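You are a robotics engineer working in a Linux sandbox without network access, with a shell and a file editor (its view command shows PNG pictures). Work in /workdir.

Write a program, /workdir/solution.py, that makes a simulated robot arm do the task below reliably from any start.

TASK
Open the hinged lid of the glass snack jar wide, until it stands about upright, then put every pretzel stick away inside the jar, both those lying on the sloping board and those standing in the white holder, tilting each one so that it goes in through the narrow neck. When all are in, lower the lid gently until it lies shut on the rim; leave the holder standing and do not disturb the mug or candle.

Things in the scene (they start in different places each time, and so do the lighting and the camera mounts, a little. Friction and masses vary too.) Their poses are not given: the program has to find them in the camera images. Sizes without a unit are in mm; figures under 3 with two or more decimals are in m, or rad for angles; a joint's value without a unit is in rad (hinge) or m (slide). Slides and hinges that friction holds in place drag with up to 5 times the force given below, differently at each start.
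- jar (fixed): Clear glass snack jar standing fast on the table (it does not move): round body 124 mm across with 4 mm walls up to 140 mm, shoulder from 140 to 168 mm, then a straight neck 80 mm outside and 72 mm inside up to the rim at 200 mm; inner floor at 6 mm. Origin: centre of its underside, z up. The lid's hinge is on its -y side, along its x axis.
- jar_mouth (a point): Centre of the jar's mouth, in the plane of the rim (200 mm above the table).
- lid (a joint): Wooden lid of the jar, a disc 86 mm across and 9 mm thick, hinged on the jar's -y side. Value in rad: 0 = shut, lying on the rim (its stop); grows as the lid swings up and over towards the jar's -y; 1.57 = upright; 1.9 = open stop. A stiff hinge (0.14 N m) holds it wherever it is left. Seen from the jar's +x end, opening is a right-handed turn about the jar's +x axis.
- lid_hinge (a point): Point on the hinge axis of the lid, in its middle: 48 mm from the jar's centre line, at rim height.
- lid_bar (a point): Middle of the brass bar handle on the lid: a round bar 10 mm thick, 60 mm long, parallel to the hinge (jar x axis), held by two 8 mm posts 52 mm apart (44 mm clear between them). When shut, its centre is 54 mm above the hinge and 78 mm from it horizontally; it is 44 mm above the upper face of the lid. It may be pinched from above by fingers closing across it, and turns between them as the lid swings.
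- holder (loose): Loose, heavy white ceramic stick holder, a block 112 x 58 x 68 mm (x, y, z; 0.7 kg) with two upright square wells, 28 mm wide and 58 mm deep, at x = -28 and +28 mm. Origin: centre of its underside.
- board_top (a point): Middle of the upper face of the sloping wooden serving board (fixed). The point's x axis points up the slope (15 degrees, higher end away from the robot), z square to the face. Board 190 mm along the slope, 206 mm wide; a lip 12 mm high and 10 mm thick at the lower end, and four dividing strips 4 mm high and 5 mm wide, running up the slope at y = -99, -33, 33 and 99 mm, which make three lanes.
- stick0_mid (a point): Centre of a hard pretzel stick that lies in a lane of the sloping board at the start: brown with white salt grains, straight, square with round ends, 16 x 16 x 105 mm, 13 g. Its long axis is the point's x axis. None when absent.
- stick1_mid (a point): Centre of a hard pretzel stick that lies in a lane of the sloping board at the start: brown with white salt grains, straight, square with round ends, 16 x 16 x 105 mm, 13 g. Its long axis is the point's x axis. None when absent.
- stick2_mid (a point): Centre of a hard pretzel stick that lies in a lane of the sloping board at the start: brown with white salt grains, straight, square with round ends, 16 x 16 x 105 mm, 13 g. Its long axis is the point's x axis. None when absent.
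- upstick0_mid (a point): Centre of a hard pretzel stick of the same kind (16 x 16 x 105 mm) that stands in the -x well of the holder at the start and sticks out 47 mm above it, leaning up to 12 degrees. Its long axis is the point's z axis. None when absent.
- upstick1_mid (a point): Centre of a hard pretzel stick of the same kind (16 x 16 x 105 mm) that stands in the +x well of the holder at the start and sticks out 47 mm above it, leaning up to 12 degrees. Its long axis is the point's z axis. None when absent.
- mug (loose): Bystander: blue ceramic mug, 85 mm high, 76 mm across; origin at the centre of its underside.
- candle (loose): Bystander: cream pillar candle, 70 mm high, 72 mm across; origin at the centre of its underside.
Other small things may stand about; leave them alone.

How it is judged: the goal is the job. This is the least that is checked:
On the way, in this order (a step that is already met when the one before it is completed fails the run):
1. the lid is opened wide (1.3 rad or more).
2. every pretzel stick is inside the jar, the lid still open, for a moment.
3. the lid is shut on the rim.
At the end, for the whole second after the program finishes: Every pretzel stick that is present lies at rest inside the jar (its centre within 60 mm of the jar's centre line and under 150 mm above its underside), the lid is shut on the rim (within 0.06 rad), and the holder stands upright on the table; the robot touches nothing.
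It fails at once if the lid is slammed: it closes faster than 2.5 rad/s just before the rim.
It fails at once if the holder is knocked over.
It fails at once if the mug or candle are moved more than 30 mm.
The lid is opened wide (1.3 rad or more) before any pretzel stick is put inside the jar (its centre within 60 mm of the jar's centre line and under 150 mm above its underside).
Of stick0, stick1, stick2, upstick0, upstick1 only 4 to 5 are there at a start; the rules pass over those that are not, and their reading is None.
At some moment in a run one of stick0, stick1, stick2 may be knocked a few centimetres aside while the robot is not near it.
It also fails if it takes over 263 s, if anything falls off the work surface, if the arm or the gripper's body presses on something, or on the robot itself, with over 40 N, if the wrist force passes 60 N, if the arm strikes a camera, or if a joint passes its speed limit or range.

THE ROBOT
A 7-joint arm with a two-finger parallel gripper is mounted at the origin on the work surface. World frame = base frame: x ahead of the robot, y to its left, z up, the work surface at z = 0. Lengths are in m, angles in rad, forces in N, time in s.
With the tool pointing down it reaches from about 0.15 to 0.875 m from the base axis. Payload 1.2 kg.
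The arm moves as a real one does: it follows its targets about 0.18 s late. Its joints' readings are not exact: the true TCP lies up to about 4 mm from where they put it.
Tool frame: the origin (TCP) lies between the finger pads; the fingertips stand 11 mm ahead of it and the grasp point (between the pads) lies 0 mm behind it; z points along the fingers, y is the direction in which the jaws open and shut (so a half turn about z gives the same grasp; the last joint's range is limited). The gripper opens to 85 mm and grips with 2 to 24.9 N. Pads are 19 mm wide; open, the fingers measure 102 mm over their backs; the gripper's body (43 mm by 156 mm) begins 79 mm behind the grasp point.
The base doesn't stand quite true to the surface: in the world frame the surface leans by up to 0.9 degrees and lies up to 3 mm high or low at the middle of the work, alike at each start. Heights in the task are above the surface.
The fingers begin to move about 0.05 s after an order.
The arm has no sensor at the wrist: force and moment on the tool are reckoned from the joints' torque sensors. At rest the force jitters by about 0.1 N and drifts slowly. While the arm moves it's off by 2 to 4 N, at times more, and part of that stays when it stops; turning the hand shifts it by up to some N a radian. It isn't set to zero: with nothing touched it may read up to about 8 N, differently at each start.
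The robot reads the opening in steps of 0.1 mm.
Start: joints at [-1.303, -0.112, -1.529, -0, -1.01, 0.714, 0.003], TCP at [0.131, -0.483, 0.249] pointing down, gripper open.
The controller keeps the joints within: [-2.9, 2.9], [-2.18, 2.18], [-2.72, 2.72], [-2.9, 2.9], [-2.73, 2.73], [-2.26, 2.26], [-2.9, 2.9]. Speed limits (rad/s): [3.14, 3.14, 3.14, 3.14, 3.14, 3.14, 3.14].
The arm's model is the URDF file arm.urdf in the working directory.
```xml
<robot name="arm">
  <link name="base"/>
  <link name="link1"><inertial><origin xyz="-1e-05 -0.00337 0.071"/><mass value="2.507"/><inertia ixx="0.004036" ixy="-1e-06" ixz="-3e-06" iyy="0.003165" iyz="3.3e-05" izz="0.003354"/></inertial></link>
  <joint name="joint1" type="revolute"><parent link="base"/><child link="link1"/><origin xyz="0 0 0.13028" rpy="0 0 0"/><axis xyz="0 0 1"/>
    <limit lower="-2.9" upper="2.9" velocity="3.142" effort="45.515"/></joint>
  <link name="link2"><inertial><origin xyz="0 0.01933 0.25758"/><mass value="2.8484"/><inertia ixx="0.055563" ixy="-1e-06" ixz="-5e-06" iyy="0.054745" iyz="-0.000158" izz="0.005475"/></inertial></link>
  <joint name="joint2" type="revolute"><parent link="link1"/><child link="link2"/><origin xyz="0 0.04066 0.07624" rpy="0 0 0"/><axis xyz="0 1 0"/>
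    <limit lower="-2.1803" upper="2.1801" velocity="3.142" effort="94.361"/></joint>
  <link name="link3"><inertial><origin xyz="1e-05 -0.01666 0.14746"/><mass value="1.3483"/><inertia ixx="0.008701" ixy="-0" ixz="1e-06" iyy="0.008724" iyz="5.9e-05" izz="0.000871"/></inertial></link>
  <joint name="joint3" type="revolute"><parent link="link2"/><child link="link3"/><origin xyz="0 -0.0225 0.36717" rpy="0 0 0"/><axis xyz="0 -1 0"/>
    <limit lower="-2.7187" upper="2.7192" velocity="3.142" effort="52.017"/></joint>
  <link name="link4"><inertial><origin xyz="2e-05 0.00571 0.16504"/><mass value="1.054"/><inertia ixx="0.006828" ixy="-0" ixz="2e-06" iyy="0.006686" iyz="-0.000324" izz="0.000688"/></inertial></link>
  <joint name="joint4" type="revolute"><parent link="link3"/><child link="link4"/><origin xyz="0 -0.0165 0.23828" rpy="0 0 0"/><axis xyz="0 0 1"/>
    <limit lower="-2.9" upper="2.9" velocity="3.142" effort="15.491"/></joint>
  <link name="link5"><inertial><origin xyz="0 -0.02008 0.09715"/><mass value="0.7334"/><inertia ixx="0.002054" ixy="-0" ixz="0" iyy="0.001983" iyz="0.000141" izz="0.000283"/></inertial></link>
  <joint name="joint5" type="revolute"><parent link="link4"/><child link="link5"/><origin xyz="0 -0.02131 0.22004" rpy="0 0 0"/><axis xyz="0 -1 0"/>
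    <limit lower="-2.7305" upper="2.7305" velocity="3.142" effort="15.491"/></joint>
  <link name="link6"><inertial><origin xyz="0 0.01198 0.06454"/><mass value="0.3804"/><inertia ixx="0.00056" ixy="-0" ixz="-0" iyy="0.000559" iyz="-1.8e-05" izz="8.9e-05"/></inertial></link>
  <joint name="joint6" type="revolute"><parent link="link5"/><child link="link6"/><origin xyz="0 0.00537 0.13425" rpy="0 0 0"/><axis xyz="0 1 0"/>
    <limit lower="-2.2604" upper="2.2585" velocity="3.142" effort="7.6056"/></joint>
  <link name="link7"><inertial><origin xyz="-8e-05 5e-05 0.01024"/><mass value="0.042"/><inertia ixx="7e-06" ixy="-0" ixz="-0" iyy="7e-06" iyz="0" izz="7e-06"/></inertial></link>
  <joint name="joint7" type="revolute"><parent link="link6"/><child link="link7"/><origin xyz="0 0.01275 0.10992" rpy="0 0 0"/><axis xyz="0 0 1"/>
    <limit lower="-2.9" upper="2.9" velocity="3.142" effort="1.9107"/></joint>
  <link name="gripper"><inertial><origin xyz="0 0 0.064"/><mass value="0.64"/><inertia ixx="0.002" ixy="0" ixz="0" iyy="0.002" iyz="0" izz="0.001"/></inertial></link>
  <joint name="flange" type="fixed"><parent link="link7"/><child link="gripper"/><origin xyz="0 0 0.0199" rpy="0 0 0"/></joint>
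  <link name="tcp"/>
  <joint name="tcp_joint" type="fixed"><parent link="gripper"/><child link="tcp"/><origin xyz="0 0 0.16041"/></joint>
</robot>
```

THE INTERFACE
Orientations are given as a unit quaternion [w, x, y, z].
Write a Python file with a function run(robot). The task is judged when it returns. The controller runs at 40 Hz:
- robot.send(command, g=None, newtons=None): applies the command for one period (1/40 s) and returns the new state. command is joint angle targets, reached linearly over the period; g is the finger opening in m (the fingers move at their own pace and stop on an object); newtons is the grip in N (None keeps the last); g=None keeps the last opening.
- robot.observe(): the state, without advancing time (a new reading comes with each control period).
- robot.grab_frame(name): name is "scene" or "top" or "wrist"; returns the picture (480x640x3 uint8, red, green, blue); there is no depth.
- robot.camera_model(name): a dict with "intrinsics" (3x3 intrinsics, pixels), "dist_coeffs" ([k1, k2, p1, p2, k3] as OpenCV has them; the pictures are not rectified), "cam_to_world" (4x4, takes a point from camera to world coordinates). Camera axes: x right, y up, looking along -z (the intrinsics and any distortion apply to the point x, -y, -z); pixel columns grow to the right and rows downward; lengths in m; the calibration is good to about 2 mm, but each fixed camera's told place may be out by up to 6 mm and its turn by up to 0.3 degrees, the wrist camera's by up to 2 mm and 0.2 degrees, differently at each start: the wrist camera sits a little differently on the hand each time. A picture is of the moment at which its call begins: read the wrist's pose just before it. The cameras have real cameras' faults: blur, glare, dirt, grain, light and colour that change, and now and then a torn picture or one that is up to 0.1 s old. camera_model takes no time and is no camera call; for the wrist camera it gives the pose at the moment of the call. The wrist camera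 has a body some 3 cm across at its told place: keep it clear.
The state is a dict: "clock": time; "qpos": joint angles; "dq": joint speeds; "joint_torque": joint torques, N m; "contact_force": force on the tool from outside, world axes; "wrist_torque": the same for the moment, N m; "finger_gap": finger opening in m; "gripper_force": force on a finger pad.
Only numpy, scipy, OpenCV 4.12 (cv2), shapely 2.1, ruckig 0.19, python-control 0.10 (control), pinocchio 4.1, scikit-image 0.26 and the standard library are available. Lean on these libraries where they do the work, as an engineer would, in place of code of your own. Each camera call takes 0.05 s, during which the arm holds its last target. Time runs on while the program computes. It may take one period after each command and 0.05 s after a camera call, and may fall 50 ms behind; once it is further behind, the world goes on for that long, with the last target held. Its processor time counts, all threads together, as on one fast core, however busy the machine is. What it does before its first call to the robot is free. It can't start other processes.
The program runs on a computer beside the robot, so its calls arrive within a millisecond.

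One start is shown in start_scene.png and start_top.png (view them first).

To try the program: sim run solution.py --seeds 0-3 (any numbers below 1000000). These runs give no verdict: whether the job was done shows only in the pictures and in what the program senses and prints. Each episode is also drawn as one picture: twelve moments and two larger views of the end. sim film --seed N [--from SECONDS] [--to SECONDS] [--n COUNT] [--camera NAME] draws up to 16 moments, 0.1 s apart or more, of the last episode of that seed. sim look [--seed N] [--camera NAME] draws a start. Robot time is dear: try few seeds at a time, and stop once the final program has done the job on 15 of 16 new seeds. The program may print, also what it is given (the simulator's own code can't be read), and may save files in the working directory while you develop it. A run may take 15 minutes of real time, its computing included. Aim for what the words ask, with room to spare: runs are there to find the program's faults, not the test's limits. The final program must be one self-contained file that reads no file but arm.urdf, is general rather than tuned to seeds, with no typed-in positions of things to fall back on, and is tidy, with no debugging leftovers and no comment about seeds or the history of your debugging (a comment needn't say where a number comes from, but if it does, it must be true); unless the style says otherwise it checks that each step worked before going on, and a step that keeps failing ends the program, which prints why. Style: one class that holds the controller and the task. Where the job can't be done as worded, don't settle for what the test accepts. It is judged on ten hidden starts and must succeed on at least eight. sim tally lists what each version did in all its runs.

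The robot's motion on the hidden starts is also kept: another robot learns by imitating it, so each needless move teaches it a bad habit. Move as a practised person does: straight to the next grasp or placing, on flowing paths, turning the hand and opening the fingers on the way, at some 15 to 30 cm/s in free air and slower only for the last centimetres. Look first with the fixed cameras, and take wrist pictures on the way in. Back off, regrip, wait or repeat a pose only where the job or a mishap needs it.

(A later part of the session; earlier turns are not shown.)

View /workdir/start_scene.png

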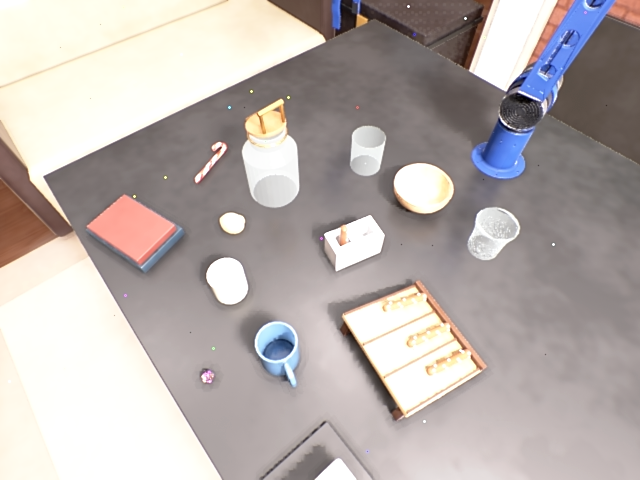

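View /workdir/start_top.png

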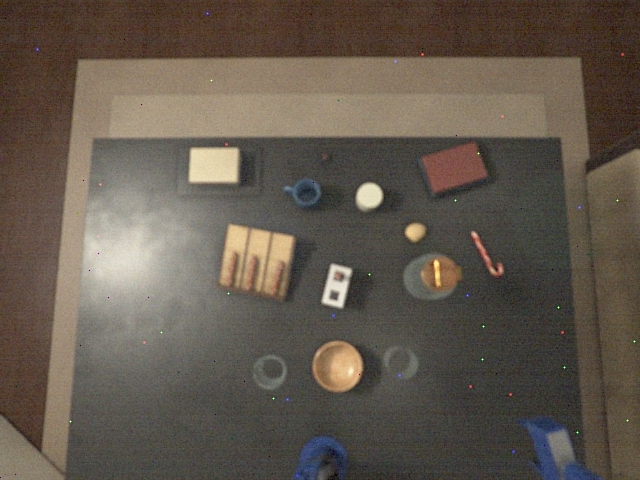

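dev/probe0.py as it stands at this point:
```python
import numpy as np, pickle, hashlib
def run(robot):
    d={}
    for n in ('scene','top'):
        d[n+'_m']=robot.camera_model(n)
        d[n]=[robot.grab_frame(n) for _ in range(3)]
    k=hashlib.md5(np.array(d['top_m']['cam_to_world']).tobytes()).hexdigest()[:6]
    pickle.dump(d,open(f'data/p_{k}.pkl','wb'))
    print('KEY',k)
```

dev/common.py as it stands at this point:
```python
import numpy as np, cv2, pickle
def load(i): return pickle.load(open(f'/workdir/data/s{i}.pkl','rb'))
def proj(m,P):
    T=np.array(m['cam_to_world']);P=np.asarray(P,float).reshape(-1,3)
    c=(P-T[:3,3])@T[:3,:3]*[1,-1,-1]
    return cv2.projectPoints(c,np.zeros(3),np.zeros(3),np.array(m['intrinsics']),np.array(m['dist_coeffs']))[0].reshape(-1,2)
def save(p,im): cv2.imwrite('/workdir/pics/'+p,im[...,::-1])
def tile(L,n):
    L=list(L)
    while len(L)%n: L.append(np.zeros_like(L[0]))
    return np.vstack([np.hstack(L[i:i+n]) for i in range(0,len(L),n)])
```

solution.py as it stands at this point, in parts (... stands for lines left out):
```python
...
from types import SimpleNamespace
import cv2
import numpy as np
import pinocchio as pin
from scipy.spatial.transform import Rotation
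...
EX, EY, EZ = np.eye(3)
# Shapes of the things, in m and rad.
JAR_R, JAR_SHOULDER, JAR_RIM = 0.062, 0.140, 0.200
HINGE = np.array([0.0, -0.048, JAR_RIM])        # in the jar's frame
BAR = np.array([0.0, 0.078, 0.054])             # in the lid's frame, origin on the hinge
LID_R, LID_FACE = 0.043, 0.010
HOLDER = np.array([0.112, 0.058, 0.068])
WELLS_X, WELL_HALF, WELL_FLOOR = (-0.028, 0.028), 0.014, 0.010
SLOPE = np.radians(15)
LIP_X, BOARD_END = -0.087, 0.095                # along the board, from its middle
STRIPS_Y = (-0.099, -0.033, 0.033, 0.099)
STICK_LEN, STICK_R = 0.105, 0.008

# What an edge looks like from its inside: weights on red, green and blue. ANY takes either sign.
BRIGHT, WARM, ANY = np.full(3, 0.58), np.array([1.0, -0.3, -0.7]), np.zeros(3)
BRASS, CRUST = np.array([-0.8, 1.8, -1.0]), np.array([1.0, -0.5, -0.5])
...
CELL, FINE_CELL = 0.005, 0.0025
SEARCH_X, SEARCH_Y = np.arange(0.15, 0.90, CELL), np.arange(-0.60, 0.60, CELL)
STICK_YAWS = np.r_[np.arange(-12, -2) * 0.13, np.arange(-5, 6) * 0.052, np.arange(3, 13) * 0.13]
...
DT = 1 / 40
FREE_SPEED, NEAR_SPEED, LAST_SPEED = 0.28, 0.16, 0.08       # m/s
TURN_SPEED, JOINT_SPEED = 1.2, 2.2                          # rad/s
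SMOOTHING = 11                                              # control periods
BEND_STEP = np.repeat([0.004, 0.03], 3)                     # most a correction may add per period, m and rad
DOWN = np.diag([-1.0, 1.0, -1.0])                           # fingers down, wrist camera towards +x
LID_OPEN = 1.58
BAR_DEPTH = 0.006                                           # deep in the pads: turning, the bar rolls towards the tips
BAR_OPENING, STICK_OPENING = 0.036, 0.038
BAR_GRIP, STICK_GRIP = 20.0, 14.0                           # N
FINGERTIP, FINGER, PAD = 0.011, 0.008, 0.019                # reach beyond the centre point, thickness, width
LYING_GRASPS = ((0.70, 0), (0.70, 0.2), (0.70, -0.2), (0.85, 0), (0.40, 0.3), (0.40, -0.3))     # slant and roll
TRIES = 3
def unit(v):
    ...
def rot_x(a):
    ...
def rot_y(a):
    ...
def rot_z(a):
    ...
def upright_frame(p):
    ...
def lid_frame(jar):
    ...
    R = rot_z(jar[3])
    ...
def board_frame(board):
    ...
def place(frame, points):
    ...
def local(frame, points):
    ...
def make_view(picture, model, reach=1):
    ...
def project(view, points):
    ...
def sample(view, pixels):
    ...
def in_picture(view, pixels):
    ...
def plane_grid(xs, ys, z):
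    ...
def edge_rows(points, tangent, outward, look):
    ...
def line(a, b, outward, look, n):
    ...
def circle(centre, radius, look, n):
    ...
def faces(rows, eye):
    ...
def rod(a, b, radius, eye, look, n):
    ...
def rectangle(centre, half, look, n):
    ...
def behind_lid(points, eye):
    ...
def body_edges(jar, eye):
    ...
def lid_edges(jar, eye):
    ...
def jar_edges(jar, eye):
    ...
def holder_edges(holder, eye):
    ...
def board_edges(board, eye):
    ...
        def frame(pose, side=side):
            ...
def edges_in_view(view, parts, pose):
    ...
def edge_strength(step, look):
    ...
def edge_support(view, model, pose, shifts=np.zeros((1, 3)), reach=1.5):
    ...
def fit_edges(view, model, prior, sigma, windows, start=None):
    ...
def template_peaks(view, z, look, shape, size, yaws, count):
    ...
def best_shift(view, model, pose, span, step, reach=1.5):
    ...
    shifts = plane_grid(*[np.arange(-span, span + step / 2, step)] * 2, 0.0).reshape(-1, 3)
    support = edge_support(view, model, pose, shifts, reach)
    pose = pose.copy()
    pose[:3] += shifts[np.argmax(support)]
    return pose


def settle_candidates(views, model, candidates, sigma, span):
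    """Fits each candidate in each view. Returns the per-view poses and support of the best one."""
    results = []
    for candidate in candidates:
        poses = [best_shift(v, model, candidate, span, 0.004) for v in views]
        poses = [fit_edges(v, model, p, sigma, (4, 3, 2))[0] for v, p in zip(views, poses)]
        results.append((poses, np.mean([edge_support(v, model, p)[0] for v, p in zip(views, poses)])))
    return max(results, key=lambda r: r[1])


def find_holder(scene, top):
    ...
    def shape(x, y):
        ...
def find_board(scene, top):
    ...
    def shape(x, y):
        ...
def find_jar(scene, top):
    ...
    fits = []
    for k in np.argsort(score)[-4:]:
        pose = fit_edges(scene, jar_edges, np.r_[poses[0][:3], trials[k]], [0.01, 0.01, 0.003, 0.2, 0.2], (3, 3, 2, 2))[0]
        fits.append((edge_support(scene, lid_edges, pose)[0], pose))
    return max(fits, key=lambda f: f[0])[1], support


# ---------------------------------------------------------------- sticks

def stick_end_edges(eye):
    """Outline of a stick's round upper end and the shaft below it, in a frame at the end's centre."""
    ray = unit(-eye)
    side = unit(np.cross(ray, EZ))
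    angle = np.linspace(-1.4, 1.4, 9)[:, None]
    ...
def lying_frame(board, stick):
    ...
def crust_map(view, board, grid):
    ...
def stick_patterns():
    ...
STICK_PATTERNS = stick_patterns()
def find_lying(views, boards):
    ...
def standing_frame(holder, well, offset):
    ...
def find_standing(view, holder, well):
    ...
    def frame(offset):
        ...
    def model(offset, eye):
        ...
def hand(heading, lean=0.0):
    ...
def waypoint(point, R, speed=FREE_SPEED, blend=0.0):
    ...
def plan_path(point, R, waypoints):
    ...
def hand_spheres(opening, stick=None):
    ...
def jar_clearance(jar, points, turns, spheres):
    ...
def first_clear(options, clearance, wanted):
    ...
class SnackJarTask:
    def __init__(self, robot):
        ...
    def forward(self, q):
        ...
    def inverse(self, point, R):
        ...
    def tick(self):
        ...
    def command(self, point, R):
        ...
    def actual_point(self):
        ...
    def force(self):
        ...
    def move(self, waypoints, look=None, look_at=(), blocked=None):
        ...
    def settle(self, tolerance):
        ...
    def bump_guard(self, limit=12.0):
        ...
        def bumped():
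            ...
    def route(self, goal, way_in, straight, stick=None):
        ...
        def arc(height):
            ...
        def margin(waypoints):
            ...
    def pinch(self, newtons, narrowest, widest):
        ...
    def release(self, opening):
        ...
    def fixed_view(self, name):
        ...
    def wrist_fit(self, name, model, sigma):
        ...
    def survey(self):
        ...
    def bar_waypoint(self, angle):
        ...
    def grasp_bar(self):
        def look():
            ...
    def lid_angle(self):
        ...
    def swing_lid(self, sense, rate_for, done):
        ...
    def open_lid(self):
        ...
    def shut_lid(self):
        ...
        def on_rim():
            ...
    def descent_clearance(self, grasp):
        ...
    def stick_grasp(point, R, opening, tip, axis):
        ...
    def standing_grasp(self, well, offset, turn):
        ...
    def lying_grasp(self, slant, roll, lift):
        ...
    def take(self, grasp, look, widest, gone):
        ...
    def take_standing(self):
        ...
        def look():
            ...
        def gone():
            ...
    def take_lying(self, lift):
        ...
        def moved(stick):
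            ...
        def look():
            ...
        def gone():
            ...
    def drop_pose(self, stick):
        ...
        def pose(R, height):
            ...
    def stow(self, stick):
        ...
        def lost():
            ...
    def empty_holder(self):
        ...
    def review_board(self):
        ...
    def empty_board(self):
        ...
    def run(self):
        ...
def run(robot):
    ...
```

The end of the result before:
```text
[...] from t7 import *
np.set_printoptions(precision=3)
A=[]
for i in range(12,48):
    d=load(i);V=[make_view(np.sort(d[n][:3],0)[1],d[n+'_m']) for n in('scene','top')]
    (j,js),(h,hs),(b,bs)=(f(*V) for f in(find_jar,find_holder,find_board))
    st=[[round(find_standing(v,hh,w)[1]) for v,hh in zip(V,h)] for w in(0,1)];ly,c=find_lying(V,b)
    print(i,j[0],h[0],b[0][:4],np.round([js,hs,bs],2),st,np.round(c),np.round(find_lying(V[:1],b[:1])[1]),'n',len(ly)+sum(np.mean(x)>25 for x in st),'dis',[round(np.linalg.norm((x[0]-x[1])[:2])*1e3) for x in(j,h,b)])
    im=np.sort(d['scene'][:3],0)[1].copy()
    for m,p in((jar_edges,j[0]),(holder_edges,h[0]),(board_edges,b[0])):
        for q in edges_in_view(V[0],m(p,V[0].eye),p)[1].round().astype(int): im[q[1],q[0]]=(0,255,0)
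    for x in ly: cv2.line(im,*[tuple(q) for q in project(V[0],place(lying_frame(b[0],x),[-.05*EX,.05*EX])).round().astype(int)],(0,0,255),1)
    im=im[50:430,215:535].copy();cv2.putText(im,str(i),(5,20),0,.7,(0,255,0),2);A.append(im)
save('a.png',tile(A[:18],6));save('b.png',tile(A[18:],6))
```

```bash
cd /workdir && sim run dev/probe0.py --seeds 203 | grep KEY; mv data/p_*.pkl data/s203.pkl; head -12 dev/t7.py; cat > dev/g1.py <<'E'
import sys; sys.path.insert(0,'/workdir')
from solution import *
from common import *
np.set_printoptions(precision=3,suppress=True,linewidth=200)
for i in list(range(48))+[203]:
    d=load(i);V=[make_view(np.sort(d[n][:3],0)[1],d[n+'_m']) for n in('scene','top')]
    (j,js),(h,hs),(b,bs)=(f(*V) for f in(find_jar,find_holder,find_board))
    print(i,'jar',round(js,2),np.array([edge_support(v,lid_edges,j)[0] for v in V[:1]]),np.array([edge_support(v,body_edges,j)[0] for v in V[:1]]),j,'h',np.array([edge_support(v,holder_edges,p)[0] for v,p in zip(V,h)]),'b',np.array([edge_support(v,board_edges,p)[0] for v,p in zip(V,b)]),'z',np.array([p[2] for p in b]),(b[1]-b[0])[[0,1,3]])
E
cd dev && python g1.py
```

```text
    KEY d95691
import sys;sys.path.insert(0,'/workdir')
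from common import *
from solution import *
np.set_printoptions(precision=4,suppress=True,linewidth=200)
def draw(im,v,model,p,k,col=(0,255,0)):
    _,px,n,_=edges_in_view(v,model(p,v.eye),p)
    for q in px: cv2.circle(im,tuple(int(round(c)) for c in (q+.5)*k-.5),2,col,-1)
def wrist(s,name):
    d=pickle.load(open(f'../data/r{s}.pkl','rb'))
    W=[p for p in d['pics'] if p[0]=='wrist'];E=[e for e in d['ev'] if e[0]=='wrist_fit']
    return [(p,e) for p,e in zip(W,E) if e[4][0]==name]
if __name__=='__main__':
0 jar 0.61 [0.706] [0.61] [ 0.535 -0.053 -0.    -0.41   0.151] h [0.842 0.847] b [0.818 0.726] z [0.046 0.051] [0.011 0.002 0.006]
1 jar 0.56 [0.671] [0.521] [ 0.51  -0.289 -0.003  0.387  0.297] h [0.867 0.869] b [0.866 0.749] z [0.04  0.061] [-0.007  0.005  0.002]
2 jar 0.59 [0.69] [0.579] [ 0.501 -0.046 -0.    -0.374  0.149] h [0.852 0.855] b [0.86  0.701] z [0.038 0.057] [ 0.009 -0.005 -0.001]
3 jar 0.59 [0.746] [0.558] [ 0.485 -0.29   0.     0.081  0.283] h [0.859 0.878] b [0.879 0.77 ] z [0.04  0.056] [ 0.001 -0.007 -0.004]
4 jar 0.61 [0.712] [0.614] [ 0.567 -0.043 -0.001 -0.316  0.148] h [0.844 0.842] b [0.806 0.663] z [0.043 0.049] [ 0.001 -0.003 -0.007]
5 jar 0.59 [0.688] [0.573] [ 0.481 -0.296 -0.001 -0.156  0.171] h [0.788 0.814] b [0.865 0.743] z [0.042 0.055] [-0.    -0.001 -0.008]
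6 jar 0.61 [0.711] [0.601] [ 0.532 -0.048  0.    -0.134  0.278] h [0.84  0.869] b [0.846 0.658] z [0.042 0.041] [-0.002 -0.001  0.007]
7 jar 0.57 [0.732] [0.518] [ 0.5   -0.274 -0.    -0.204  0.302] h [0.854 0.881] b [0.716 0.707] z [0.04  0.053] [ 0.007 -0.007  0.007]
8 jar 0.63 [0.622] [0.633] [ 0.514 -0.023 -0.001  0.232  0.105] h [0.813 0.837] b [0.834 0.746] z [0.04  0.046] [-0.002 -0.002  0.007]
9 jar 0.61 [0.724] [0.545] [ 0.544 -0.271 -0.002  0.208  0.339] h [0.848 0.817] b [0.838 0.71 ] z [0.04  0.058] [ 0.012 -0.003 -0.   ]
10 jar 0.61 [0.704] [0.6] [ 0.572 -0.052 -0.001 -0.265  0.014] h [0.805 0.849] b [0.85  0.718] z [0.043 0.051] [-0.    -0.005 -0.005]
11 jar 0.58 [0.71] [0.578] [ 0.485 -0.047 -0.001 -0.385  0.123] h [0.791 0.825] b [0.847 0.65 ] z [0.042 0.062] [-0.004 -0.001  0.001]
12 jar 0.58 [0.741] [0.523] [ 0.512 -0.297  0.    -0.22   0.312] h [0.818 0.858] b [0.856 0.683] z [0.036 0.057] [0.001 0.002 0.   ]
13 jar 0.54 [0.699] [0.586] [ 0.478 -0.273 -0.001 -0.181  0.015] h [0.827 0.871] b [0.877 0.69 ] z [0.039 0.049] [0.009 0.001 0.004]
14 jar 0.59 [0.661] [0.583] [ 0.54  -0.283 -0.001  0.305  0.219] h [0.844 0.859] b [0.855 0.718] z [0.041 0.059] [-0.001 -0.002  0.002]
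15 jar 0.56 [0.632] [0.553] [ 0.543 -0.029 -0.001 -0.36   0.017] h [0.833 0.872] b [0.861 0.708] z [0.038 0.056] [ 0.001  0.    -0.001]
16 jar 0.54 [0.672] [0.504] [ 0.54  -0.299 -0.001 -0.159  0.197] h [0.846 0.874] b [0.847 0.724] z [0.032 0.052] [-0.002 -0.011  0.003]
17 jar 0.57 [0.626] [0.521] [ 0.566 -0.053  0.    -0.096  0.102] h [0.796 0.857] b [0.605 0.73 ] z [0.04  0.039] [-0.007  0.008  0.006]
18 jar 0.61 [0.717] [0.585] [ 0.573 -0.283 -0.001 -0.31   0.104] h [0.845 0.72 ] b [0.854 0.699] z [0.036 0.064] [ 0.001 -0.004  0.003]
19 jar 0.57 [0.743] [0.561] [ 0.502 -0.279 -0.001 -0.38   0.193] h [0.855 0.883] b [0.845 0.708] z [0.042 0.046] [0.008 0.001 0.006]
20 jar 0.59 [0.69] [0.593] [ 0.514 -0.308 -0.001 -0.001  0.14 ] h [0.835 0.873] b [0.869 0.681] z [0.039 0.051] [ 0.    -0.003  0.007]
21 jar 0.54 [0.659] [0.489] [ 0.552 -0.039 -0.    -0.326  0.285] h [0.807 0.856] b [0.78  0.737] z [0.041 0.057] [0.01  0.005 0.004]
22 jar 0.54 [0.748] [0.587] [ 0.515 -0.268  0.     0.06   0.237] h [0.831 0.868] b [0.862 0.777] z [0.039 0.048] [ 0.006 -0.003  0.002]
23 jar 0.58 [0.757] [0.573] [ 0.542 -0.034 -0.001 -0.315  0.301] h [0.839 0.867] b [0.881 0.734] z [0.04  0.041] [ 0.006 -0.008 -0.002]
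24 jar 0.59 [0.64] [0.607] [ 0.531 -0.284 -0.     0.11   0.149] h [0.799 0.882] b [0.875 0.765] z [0.039 0.052] [-0.003  0.004 -0.001]
25 jar 0.58 [0.614] [0.562] [ 0.488 -0.066 -0.001 -0.118  0.208] h [0.815 0.862] b [0.887 0.702] z [0.038 0.056] [-0.003 -0.001  0.008]
26 jar 0.6 [0.624] [0.591] [ 0.527 -0.047 -0.001  0.301  0.273] h [0.831 0.862] b [0.863 0.694] z [0.039 0.052] [-0.005 -0.007 -0.006]
27 jar 0.59 [0.556] [0.559] [ 0.573 -0.273  0.    -0.152  0.09 ] h [0.615 0.857] b [0.638 0.676] z [0.041 0.059] [ 0.    -0.009  0.004]
28 jar 0.62 [0.686] [0.622] [ 0.561 -0.021  0.    -0.394  0.19 ] h [0.824 0.864] b [0.852 0.75 ] z [0.039 0.049] [-0.001 -0.001  0.009]
29 jar 0.55 [0.59] [0.499] [ 0.485 -0.046 -0.    -0.231  0.3  ] h [0.787 0.85 ] b [0.519 0.709] z [0.038 0.051] [-0.005  0.001  0.005]
30 jar 0.6 [0.622] [0.575] [ 0.499 -0.045 -0.001  0.044 -0.003] h [0.85  0.877] b [0.867 0.689] z [0.04  0.061] [-0.007 -0.009  0.009]
31 jar 0.57 [0.759] [0.546] [ 0.541 -0.309 -0.    -0.017  0.361] h [0.835 0.874] b [0.874 0.707] z [0.044 0.053] [ 0.011  0.001 -0.002]
32 jar 0.58 [0.755] [0.591] [ 0.539 -0.273 -0.    -0.155  0.365] h [0.855 0.864] b [0.865 0.624] z [0.046 0.045] [0.003 0.008 0.006]
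33 jar 0.58 [0.756] [0.543] [ 0.53  -0.295 -0.    -0.216  0.358] h [0.836 0.872] b [0.723 0.71 ] z [0.045 0.046] [0.006 0.001 0.015]
34 jar 0.6 [0.658] [0.645] [ 0.477 -0.03  -0.     0.118 -0.003] h [0.827 0.844] b [0.882 0.768] z [0.044 0.062] [-0.004 -0.007 -0.001]
35 jar 0.58 [0.683] [0.584] [ 0.484 -0.312 -0.001  0.368  0.212] h [0.774 0.876] b [0.821 0.674] z [0.042 0.056] [-0.     0.004  0.003]
36 jar 0.59 [0.62] [0.579] [ 0.491 -0.044 -0.    -0.288  0.296] h [0.805 0.87 ] b [0.843 0.662] z [0.041 0.054] [ 0.    -0.008  0.002]
37 jar 0.6 [0.72] [0.595] [ 0.509 -0.287 -0.     0.155 -0.027] h [0.867 0.783] b [0.867 0.663] z [0.039 0.044] [ 0.001 -0.002  0.006]
38 jar 0.59 [0.639] [0.562] [ 0.52  -0.059 -0.001  0.096  0.311] h [0.829 0.875] b [0.843 0.698] z [0.043 0.063] [0.006 0.005 0.007]
39 jar 0.52 [0.705] [0.576] [ 0.536 -0.276 -0.001 -0.156 -0.011] h [0.781 0.878] b [0.873 0.744] z [0.037 0.039] [-0.002 -0.005  0.007]
40 jar 0.58 [0.711] [0.618] [ 0.546 -0.269 -0.001 -0.364  0.104] h [0.815 0.854] b [0.842 0.73 ] z [0.043 0.048] [-0.008 -0.012  0.003]
41 jar 0.57 [0.672] [0.592] [ 0.571 -0.031 -0.001  0.25   0.321] h [0.839 0.858] b [0.889 0.715] z [0.045 0.05 ] [-0.004  0.001  0.005]
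42 jar 0.6 [0.654] [0.614] [ 0.557 -0.047 -0.001  0.178  0.294] h [0.835 0.845] b [0.862 0.704] z [0.046 0.061] [-0.003 -0.003  0.002]
43 jar 0.56 [0.649] [0.529] [ 0.54  -0.06  -0.001  0.265 -0.019] h [0.823 0.855] b [0.787 0.723] z [0.043 0.048] [-0.002 -0.003  0.006]
44 jar 0.6 [0.598] [0.563] [ 0.492 -0.054 -0.001  0.374  0.041] h [0.818 0.836] b [0.615 0.746] z [0.04  0.054] [-0.    -0.003 -0.001]
45 jar 0.66 [0.665] [0.648] [ 0.529 -0.041 -0.     0.232  0.058] h [0.836 0.553] b [0.865 0.551] z [0.044 0.076] [ 0.006 -0.008  0.003]
46 jar 0.59 [0.694] [0.587] [ 0.568 -0.06   0.001  0.092  0.331] h [0.836 0.828] b [0.862 0.698] z [0.041 0.052] [-0.    -0.005  0.002]
47 jar 0.59 [0.65] [0.612] [ 0.551 -0.034 -0.002 -0.309 -0.008] h [0.81  0.837] b [0.862 0.744] z [0.037 0.047] [ 0.01   0.008 -0.001]
203 jar 0.48 [0.525] [0.338] [ 0.562 -0.049  0.001 -0.238  0.343] h [0.702 0.835] b [0.011 0.717] z [0.05  0.065] [ 0.009 -0.03  -0.027]
```

```bash
cd /workdir && cp solution.py dev/v4.py && cat > dev/g2.py <<'E'
import sys; sys.path.insert(0,'/workdir')
import solution as S
from solution import *
from common import *
np.set_printoptions(precision=2,suppress=True,linewidth=200)
log=[]
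def sc(views, model, candidates, sigma, span):
    results=[]
    for c in candidates:
        poses=[best_shift(v,model,c,span,.004) for v in views]
        poses=[fit_edges(v,model,p,sigma,(4,3,2))[0] for v,p in zip(views,poses)]
        results.append((poses,np.array([edge_support(v,model,p)[0] for v,p in zip(views,poses)])))
    log.append(results); r=max(results,key=lambda r:r[1].mean()); return r[0],r[1].mean()
S.settle_candidates=sc
tp=S.template_peaks
out={k:[] for k in range(3)}
for i in list(range(48))+[203]:
    d=load(i);V=[make_view(np.sort(d[n][:3],0)[1],d[n+'_m']) for n in('scene','top')]
    for k,f in enumerate((find_jar,find_holder,find_board)):
        log.clear(); S.template_peaks=tp; f(*V)
        S.template_peaks=lambda v,*a: tp(V[0],*a); f(*V)
        true=max(log[0],key=lambda r:r[1].mean())
        same=lambda r: np.linalg.norm(r[0][0][:2]-true[0][0][:2])<.03
        false=np.max([r[1] for r in log[0]+log[1] if not same(r)],0)
        viascene=max([r[1][0] for r in log[1] if same(r)],default=0)
        out[k].append(np.r_[true[1],false,viascene])
for k in out:
    a=np.array(out[k]); print(k); print(np.percentile(a,[0,5,10,50,90,100],axis=0))
E
cd dev && python g2.py
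```

```text
0
[[0.32 0.49 0.19 0.53 0.32]
 [0.5  0.54 0.29 0.54 0.49]
 [0.52 0.56 0.29 0.57 0.52]
 [0.58 0.6  0.34 0.62 0.58]
 [0.61 0.63 0.38 0.67 0.61]
 [0.64 0.69 0.44 0.7  0.64]]
1
[[0.61 0.55 0.28 0.38 0.  ]
 [0.78 0.8  0.32 0.41 0.  ]
 [0.79 0.82 0.34 0.42 0.  ]
 [0.83 0.86 0.39 0.44 0.49]
 [0.85 0.88 0.44 0.48 0.85]
 [0.87 0.88 0.56 0.5  0.87]]
2
[[0.01 0.55 0.19 0.16 0.  ]
 [0.61 0.65 0.21 0.19 0.55]
 [0.7  0.66 0.22 0.2  0.7 ]
 [0.85 0.71 0.26 0.22 0.85]
 [0.88 0.75 0.45 0.41 0.88]
 [0.89 0.78 0.67 0.53 0.89]]
```

```bash
cd /workdir && python - <<'E'
s=open('solution.py').read()
a=s.index('def settle_candidates'); b=s.index('# ---------------------------------------------------------------- sticks')
new='''def fit_candidate(views, model, candidate, sigmas, span):
    """A rough pose fitted in each view. Returns the poses and the edges' support for them, by camera."""
    poses = {name: best_shift(view, model, candidate, span, 0.004) for name, view in views.items()}
    poses = {name: fit_edges(view, model, poses[name], sigmas[name], (4, 3, 2))[0] for name, view in views.items()}
    return poses, {name: edge_support(view, model, poses[name])[0] for name, view in views.items()}


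def locate(views, propose, fit, needed):
    """A thing's pose as each camera that shows it clearly sees it. Glare may blind either of them."""
    finds = []
    for seeker in ("top", "scene"):
        finds += [fit(candidate) for candidate in propose(views[seeker])]
        poses, support = max(finds, key=lambda find: sum(s ** 4 for s in find[1].values()))
        if min(support.values()) > needed:
            break
    return {name: pose for name, pose in poses.items() if support[name] > needed}


def find_holder(views):
    """The holder's pose (x, y, z, yaw), by camera."""
    def shape(x, y):
        wells = (np.abs(np.abs(x) - WELLS_X[1]) < WELL_HALF) & (np.abs(y) < WELL_HALF)
        return (np.abs(x) < HOLDER[0] / 2) * (np.abs(y) < HOLDER[1] / 2) * (1 - 0.6 * wells)
    sigmas = dict.fromkeys(views, [0.02, 0.02, 1e-4, 0.2])
    return locate(views, lambda view: template_peaks(view, HOLDER[2], BRIGHT, shape, 0.075, np.arange(-8, 8) * np.pi / 16, 4),
                  lambda peak: fit_candidate(views, holder_edges, peak * [1, 1, 0, 1], sigmas, 0.020), 0.55)


def find_board(views):
    """The board's pose, by camera. From above, its height cannot be measured."""
    def shape(x, y):
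        strips = np.abs(np.abs(y) - STRIPS_Y[2]) < 0.004
        return (np.abs(x - 0.005) < 0.088) * (np.abs(y) < 0.098) * (1 - 0.5 * strips)
    sigmas = {"scene": [0.02, 0.02, 0.01, 0.2, 1e-4], "top": [0.02, 0.02, 1e-4, 0.2, 1e-4]}
    return locate(views, lambda view: template_peaks(view, BOARD_HEIGHT, BRIGHT, shape, 0.135, np.arange(-8, 9) * 0.09, 2),
                  lambda peak: fit_candidate(views, board_edges, np.r_[peak, 0], sigmas, 0.024), 0.45)


def find_jar(views):
    """The jar's pose (x, y, z, yaw, lid angle), by camera. Its lid and handle tell it from other round things."""
    def shape(x, y):
        return np.hypot(x, y) < LID_R

    def fit(peak):
        bodies, support = fit_candidate(views, body_edges, np.r_[peak[:2], 0, 0, 0.2], sigmas, 0.028)
        if max(support.values()) < 0.45:
            return bodies, dict.fromkeys(views, 0.0)
        score = [sum(edge_support(view, lid_edges, np.r_[bodies[name][:3], t], reach=2.0)[0] for name, view in views.items())
                 for t in trials]
        poses = {}
        for name, view in views.items():
            fits = [fit_edges(view, jar_edges, np.r_[bodies[name][:3], trials[k]], [0.01, 0.01, 0.003, 0.2, 0.2], (3, 3, 2, 2))[0]
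                    for k in np.argsort(score)[-4:]]
            poses[name] = max(fits, key=lambda pose: edge_support(view, lid_edges, pose)[0])
            support[name] = np.sqrt(support[name] * edge_support(view, lid_edges, poses[name])[0])
        return poses, support
    sigmas = dict.fromkeys(views, [0.02, 0.02, 1e-4, 1e-3, 1e-3])
    trials = [(yaw, angle) for yaw in np.arange(-0.9, 0.91, 0.12) for angle in np.arange(0, 0.95, 0.1)]
    return locate(views, lambda view: template_peaks(view, JAR_RIM + 0.02, WARM, shape, 0.06, [0.0], 6), fit, 0.45)


'''
s=s[:a]+new+s[b:]
s=s.replace("SLOPE = np.radians(15)\n","SLOPE, BOARD_HEIGHT = np.radians(15), 0.041     # of the board's face, and of its middle above the table\n")
open('solution.py','w').write(s)
E
cat > dev/g3.py <<'E'
import sys,time; sys.path.insert(0,'/workdir')
import solution as S, v4
from solution import *
from common import *
np.set_printoptions(precision=2,suppress=True,linewidth=200)
log=[]
loc=S.locate
def L(views,propose,fit,needed):
    def f(c):
        r=fit(c); log.append(r); return r
    return loc(views,propose,f,needed)
S.locate=L
out={k:[] for k in range(3)};T=[]
for i in list(range(48))+[203]:
    d=load(i);V={n:make_view(np.sort(d[n][:3],0)[1],d[n+'_m']) for n in('scene','top')}
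    old=[v4.find_jar(*V.values())[0],v4.find_holder(*V.values())[0][0],v4.find_board(*V.values())[0][0]]
    t=time.time()
    for k,f in enumerate((find_jar,find_holder,find_board)):
        log.clear(); r=f(V)
        if len(r)<2: print(i,k,r.keys())
        same=lambda r: np.linalg.norm(r[0]['scene'][:2]-old[k][:2])<.035
        tr=np.max([list(x[1].values()) for x in log if same(x)]+[[0,0]],0); fa=np.max([list(x[1].values()) for x in log if not same(x)]+[[0,0]],0)
        if len(r)==2: out[k].append(np.r_[tr,fa,1e3*(r['scene']-old[k]),1e3*(r['top']-r['scene'])])
    T.append(time.time()-t)
for k in out:
    a=np.array(out[k]); print(k); print(np.percentile(a,[0,5,50,95,100],axis=0))
print(np.percentile(T,[0,50,100]))
E
cd dev && python g3.py
```

```text
203 0 dict_keys(['top'])
203 2 dict_keys(['top'])
0
[[   0.55    0.53    0.07    0.44    0.      0.      0.      0.      0.     -9.58   -5.6    -0.95 -139.27 -178.36]
 [   0.57    0.55    0.09    0.45    0.      0.      0.      0.      0.     -3.96   -2.94   -0.01  -44.41  -73.03]
 [   0.63    0.6     0.14    0.5     0.      0.      0.      0.      0.      3.35    4.98    1.19    3.7    -5.7 ]
 [   0.66    0.64    0.25    0.53    0.      0.      0.      0.      0.     13.5    13.12    2.76   53.11   35.7 ]
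 [   0.68    0.66    0.27    0.55    0.      0.      0.      0.      0.     14.73   15.51    3.19  209.46   41.41]]
1
[[   0.61    0.55    0.28    0.35    0.      0.      0.      0.     -8.5   -10.4    -0.   -106.24]
 [   0.78    0.8     0.3     0.4     0.      0.      0.      0.     -7.06   -6.94   -0.    -27.03]
 [   0.83    0.86    0.37    0.44    0.      0.      0.      0.      1.74    1.12   -0.      3.79]
 [   0.86    0.88    0.45    0.48    0.      0.      0.      0.     11.63   11.37    0.     61.12]
 [   0.87    0.88    0.55    0.5     0.      0.      0.      0.     14.03   13.44    0.     76.27]]
2
[[  0.52   0.52   0.14   0.17  -5.67  -0.74  -5.76  -0.71  -0.01  -6.47 -10.83  -4.54 -10.    -0.05]
 [  0.62   0.65   0.18   0.19  -0.78  -0.12  -1.43  -0.51  -0.    -3.98  -6.94  -3.74  -4.14  -0.04]
 [  0.86   0.71   0.24   0.22  -0.25  -0.03  -0.61  -0.1   -0.     1.77   0.39   1.42   3.77  -0.01]
 [  0.88   0.75   0.54   0.49  -0.15  -0.    -0.4    0.67  -0.    12.3    8.47   5.33  11.17   0.03]
 [  0.89   0.77   0.67   0.53  -0.14   0.     1.6    3.81   0.01  16.52  12.76   8.98  51.6    0.04]]
[0.88 1.16 2.49]
```

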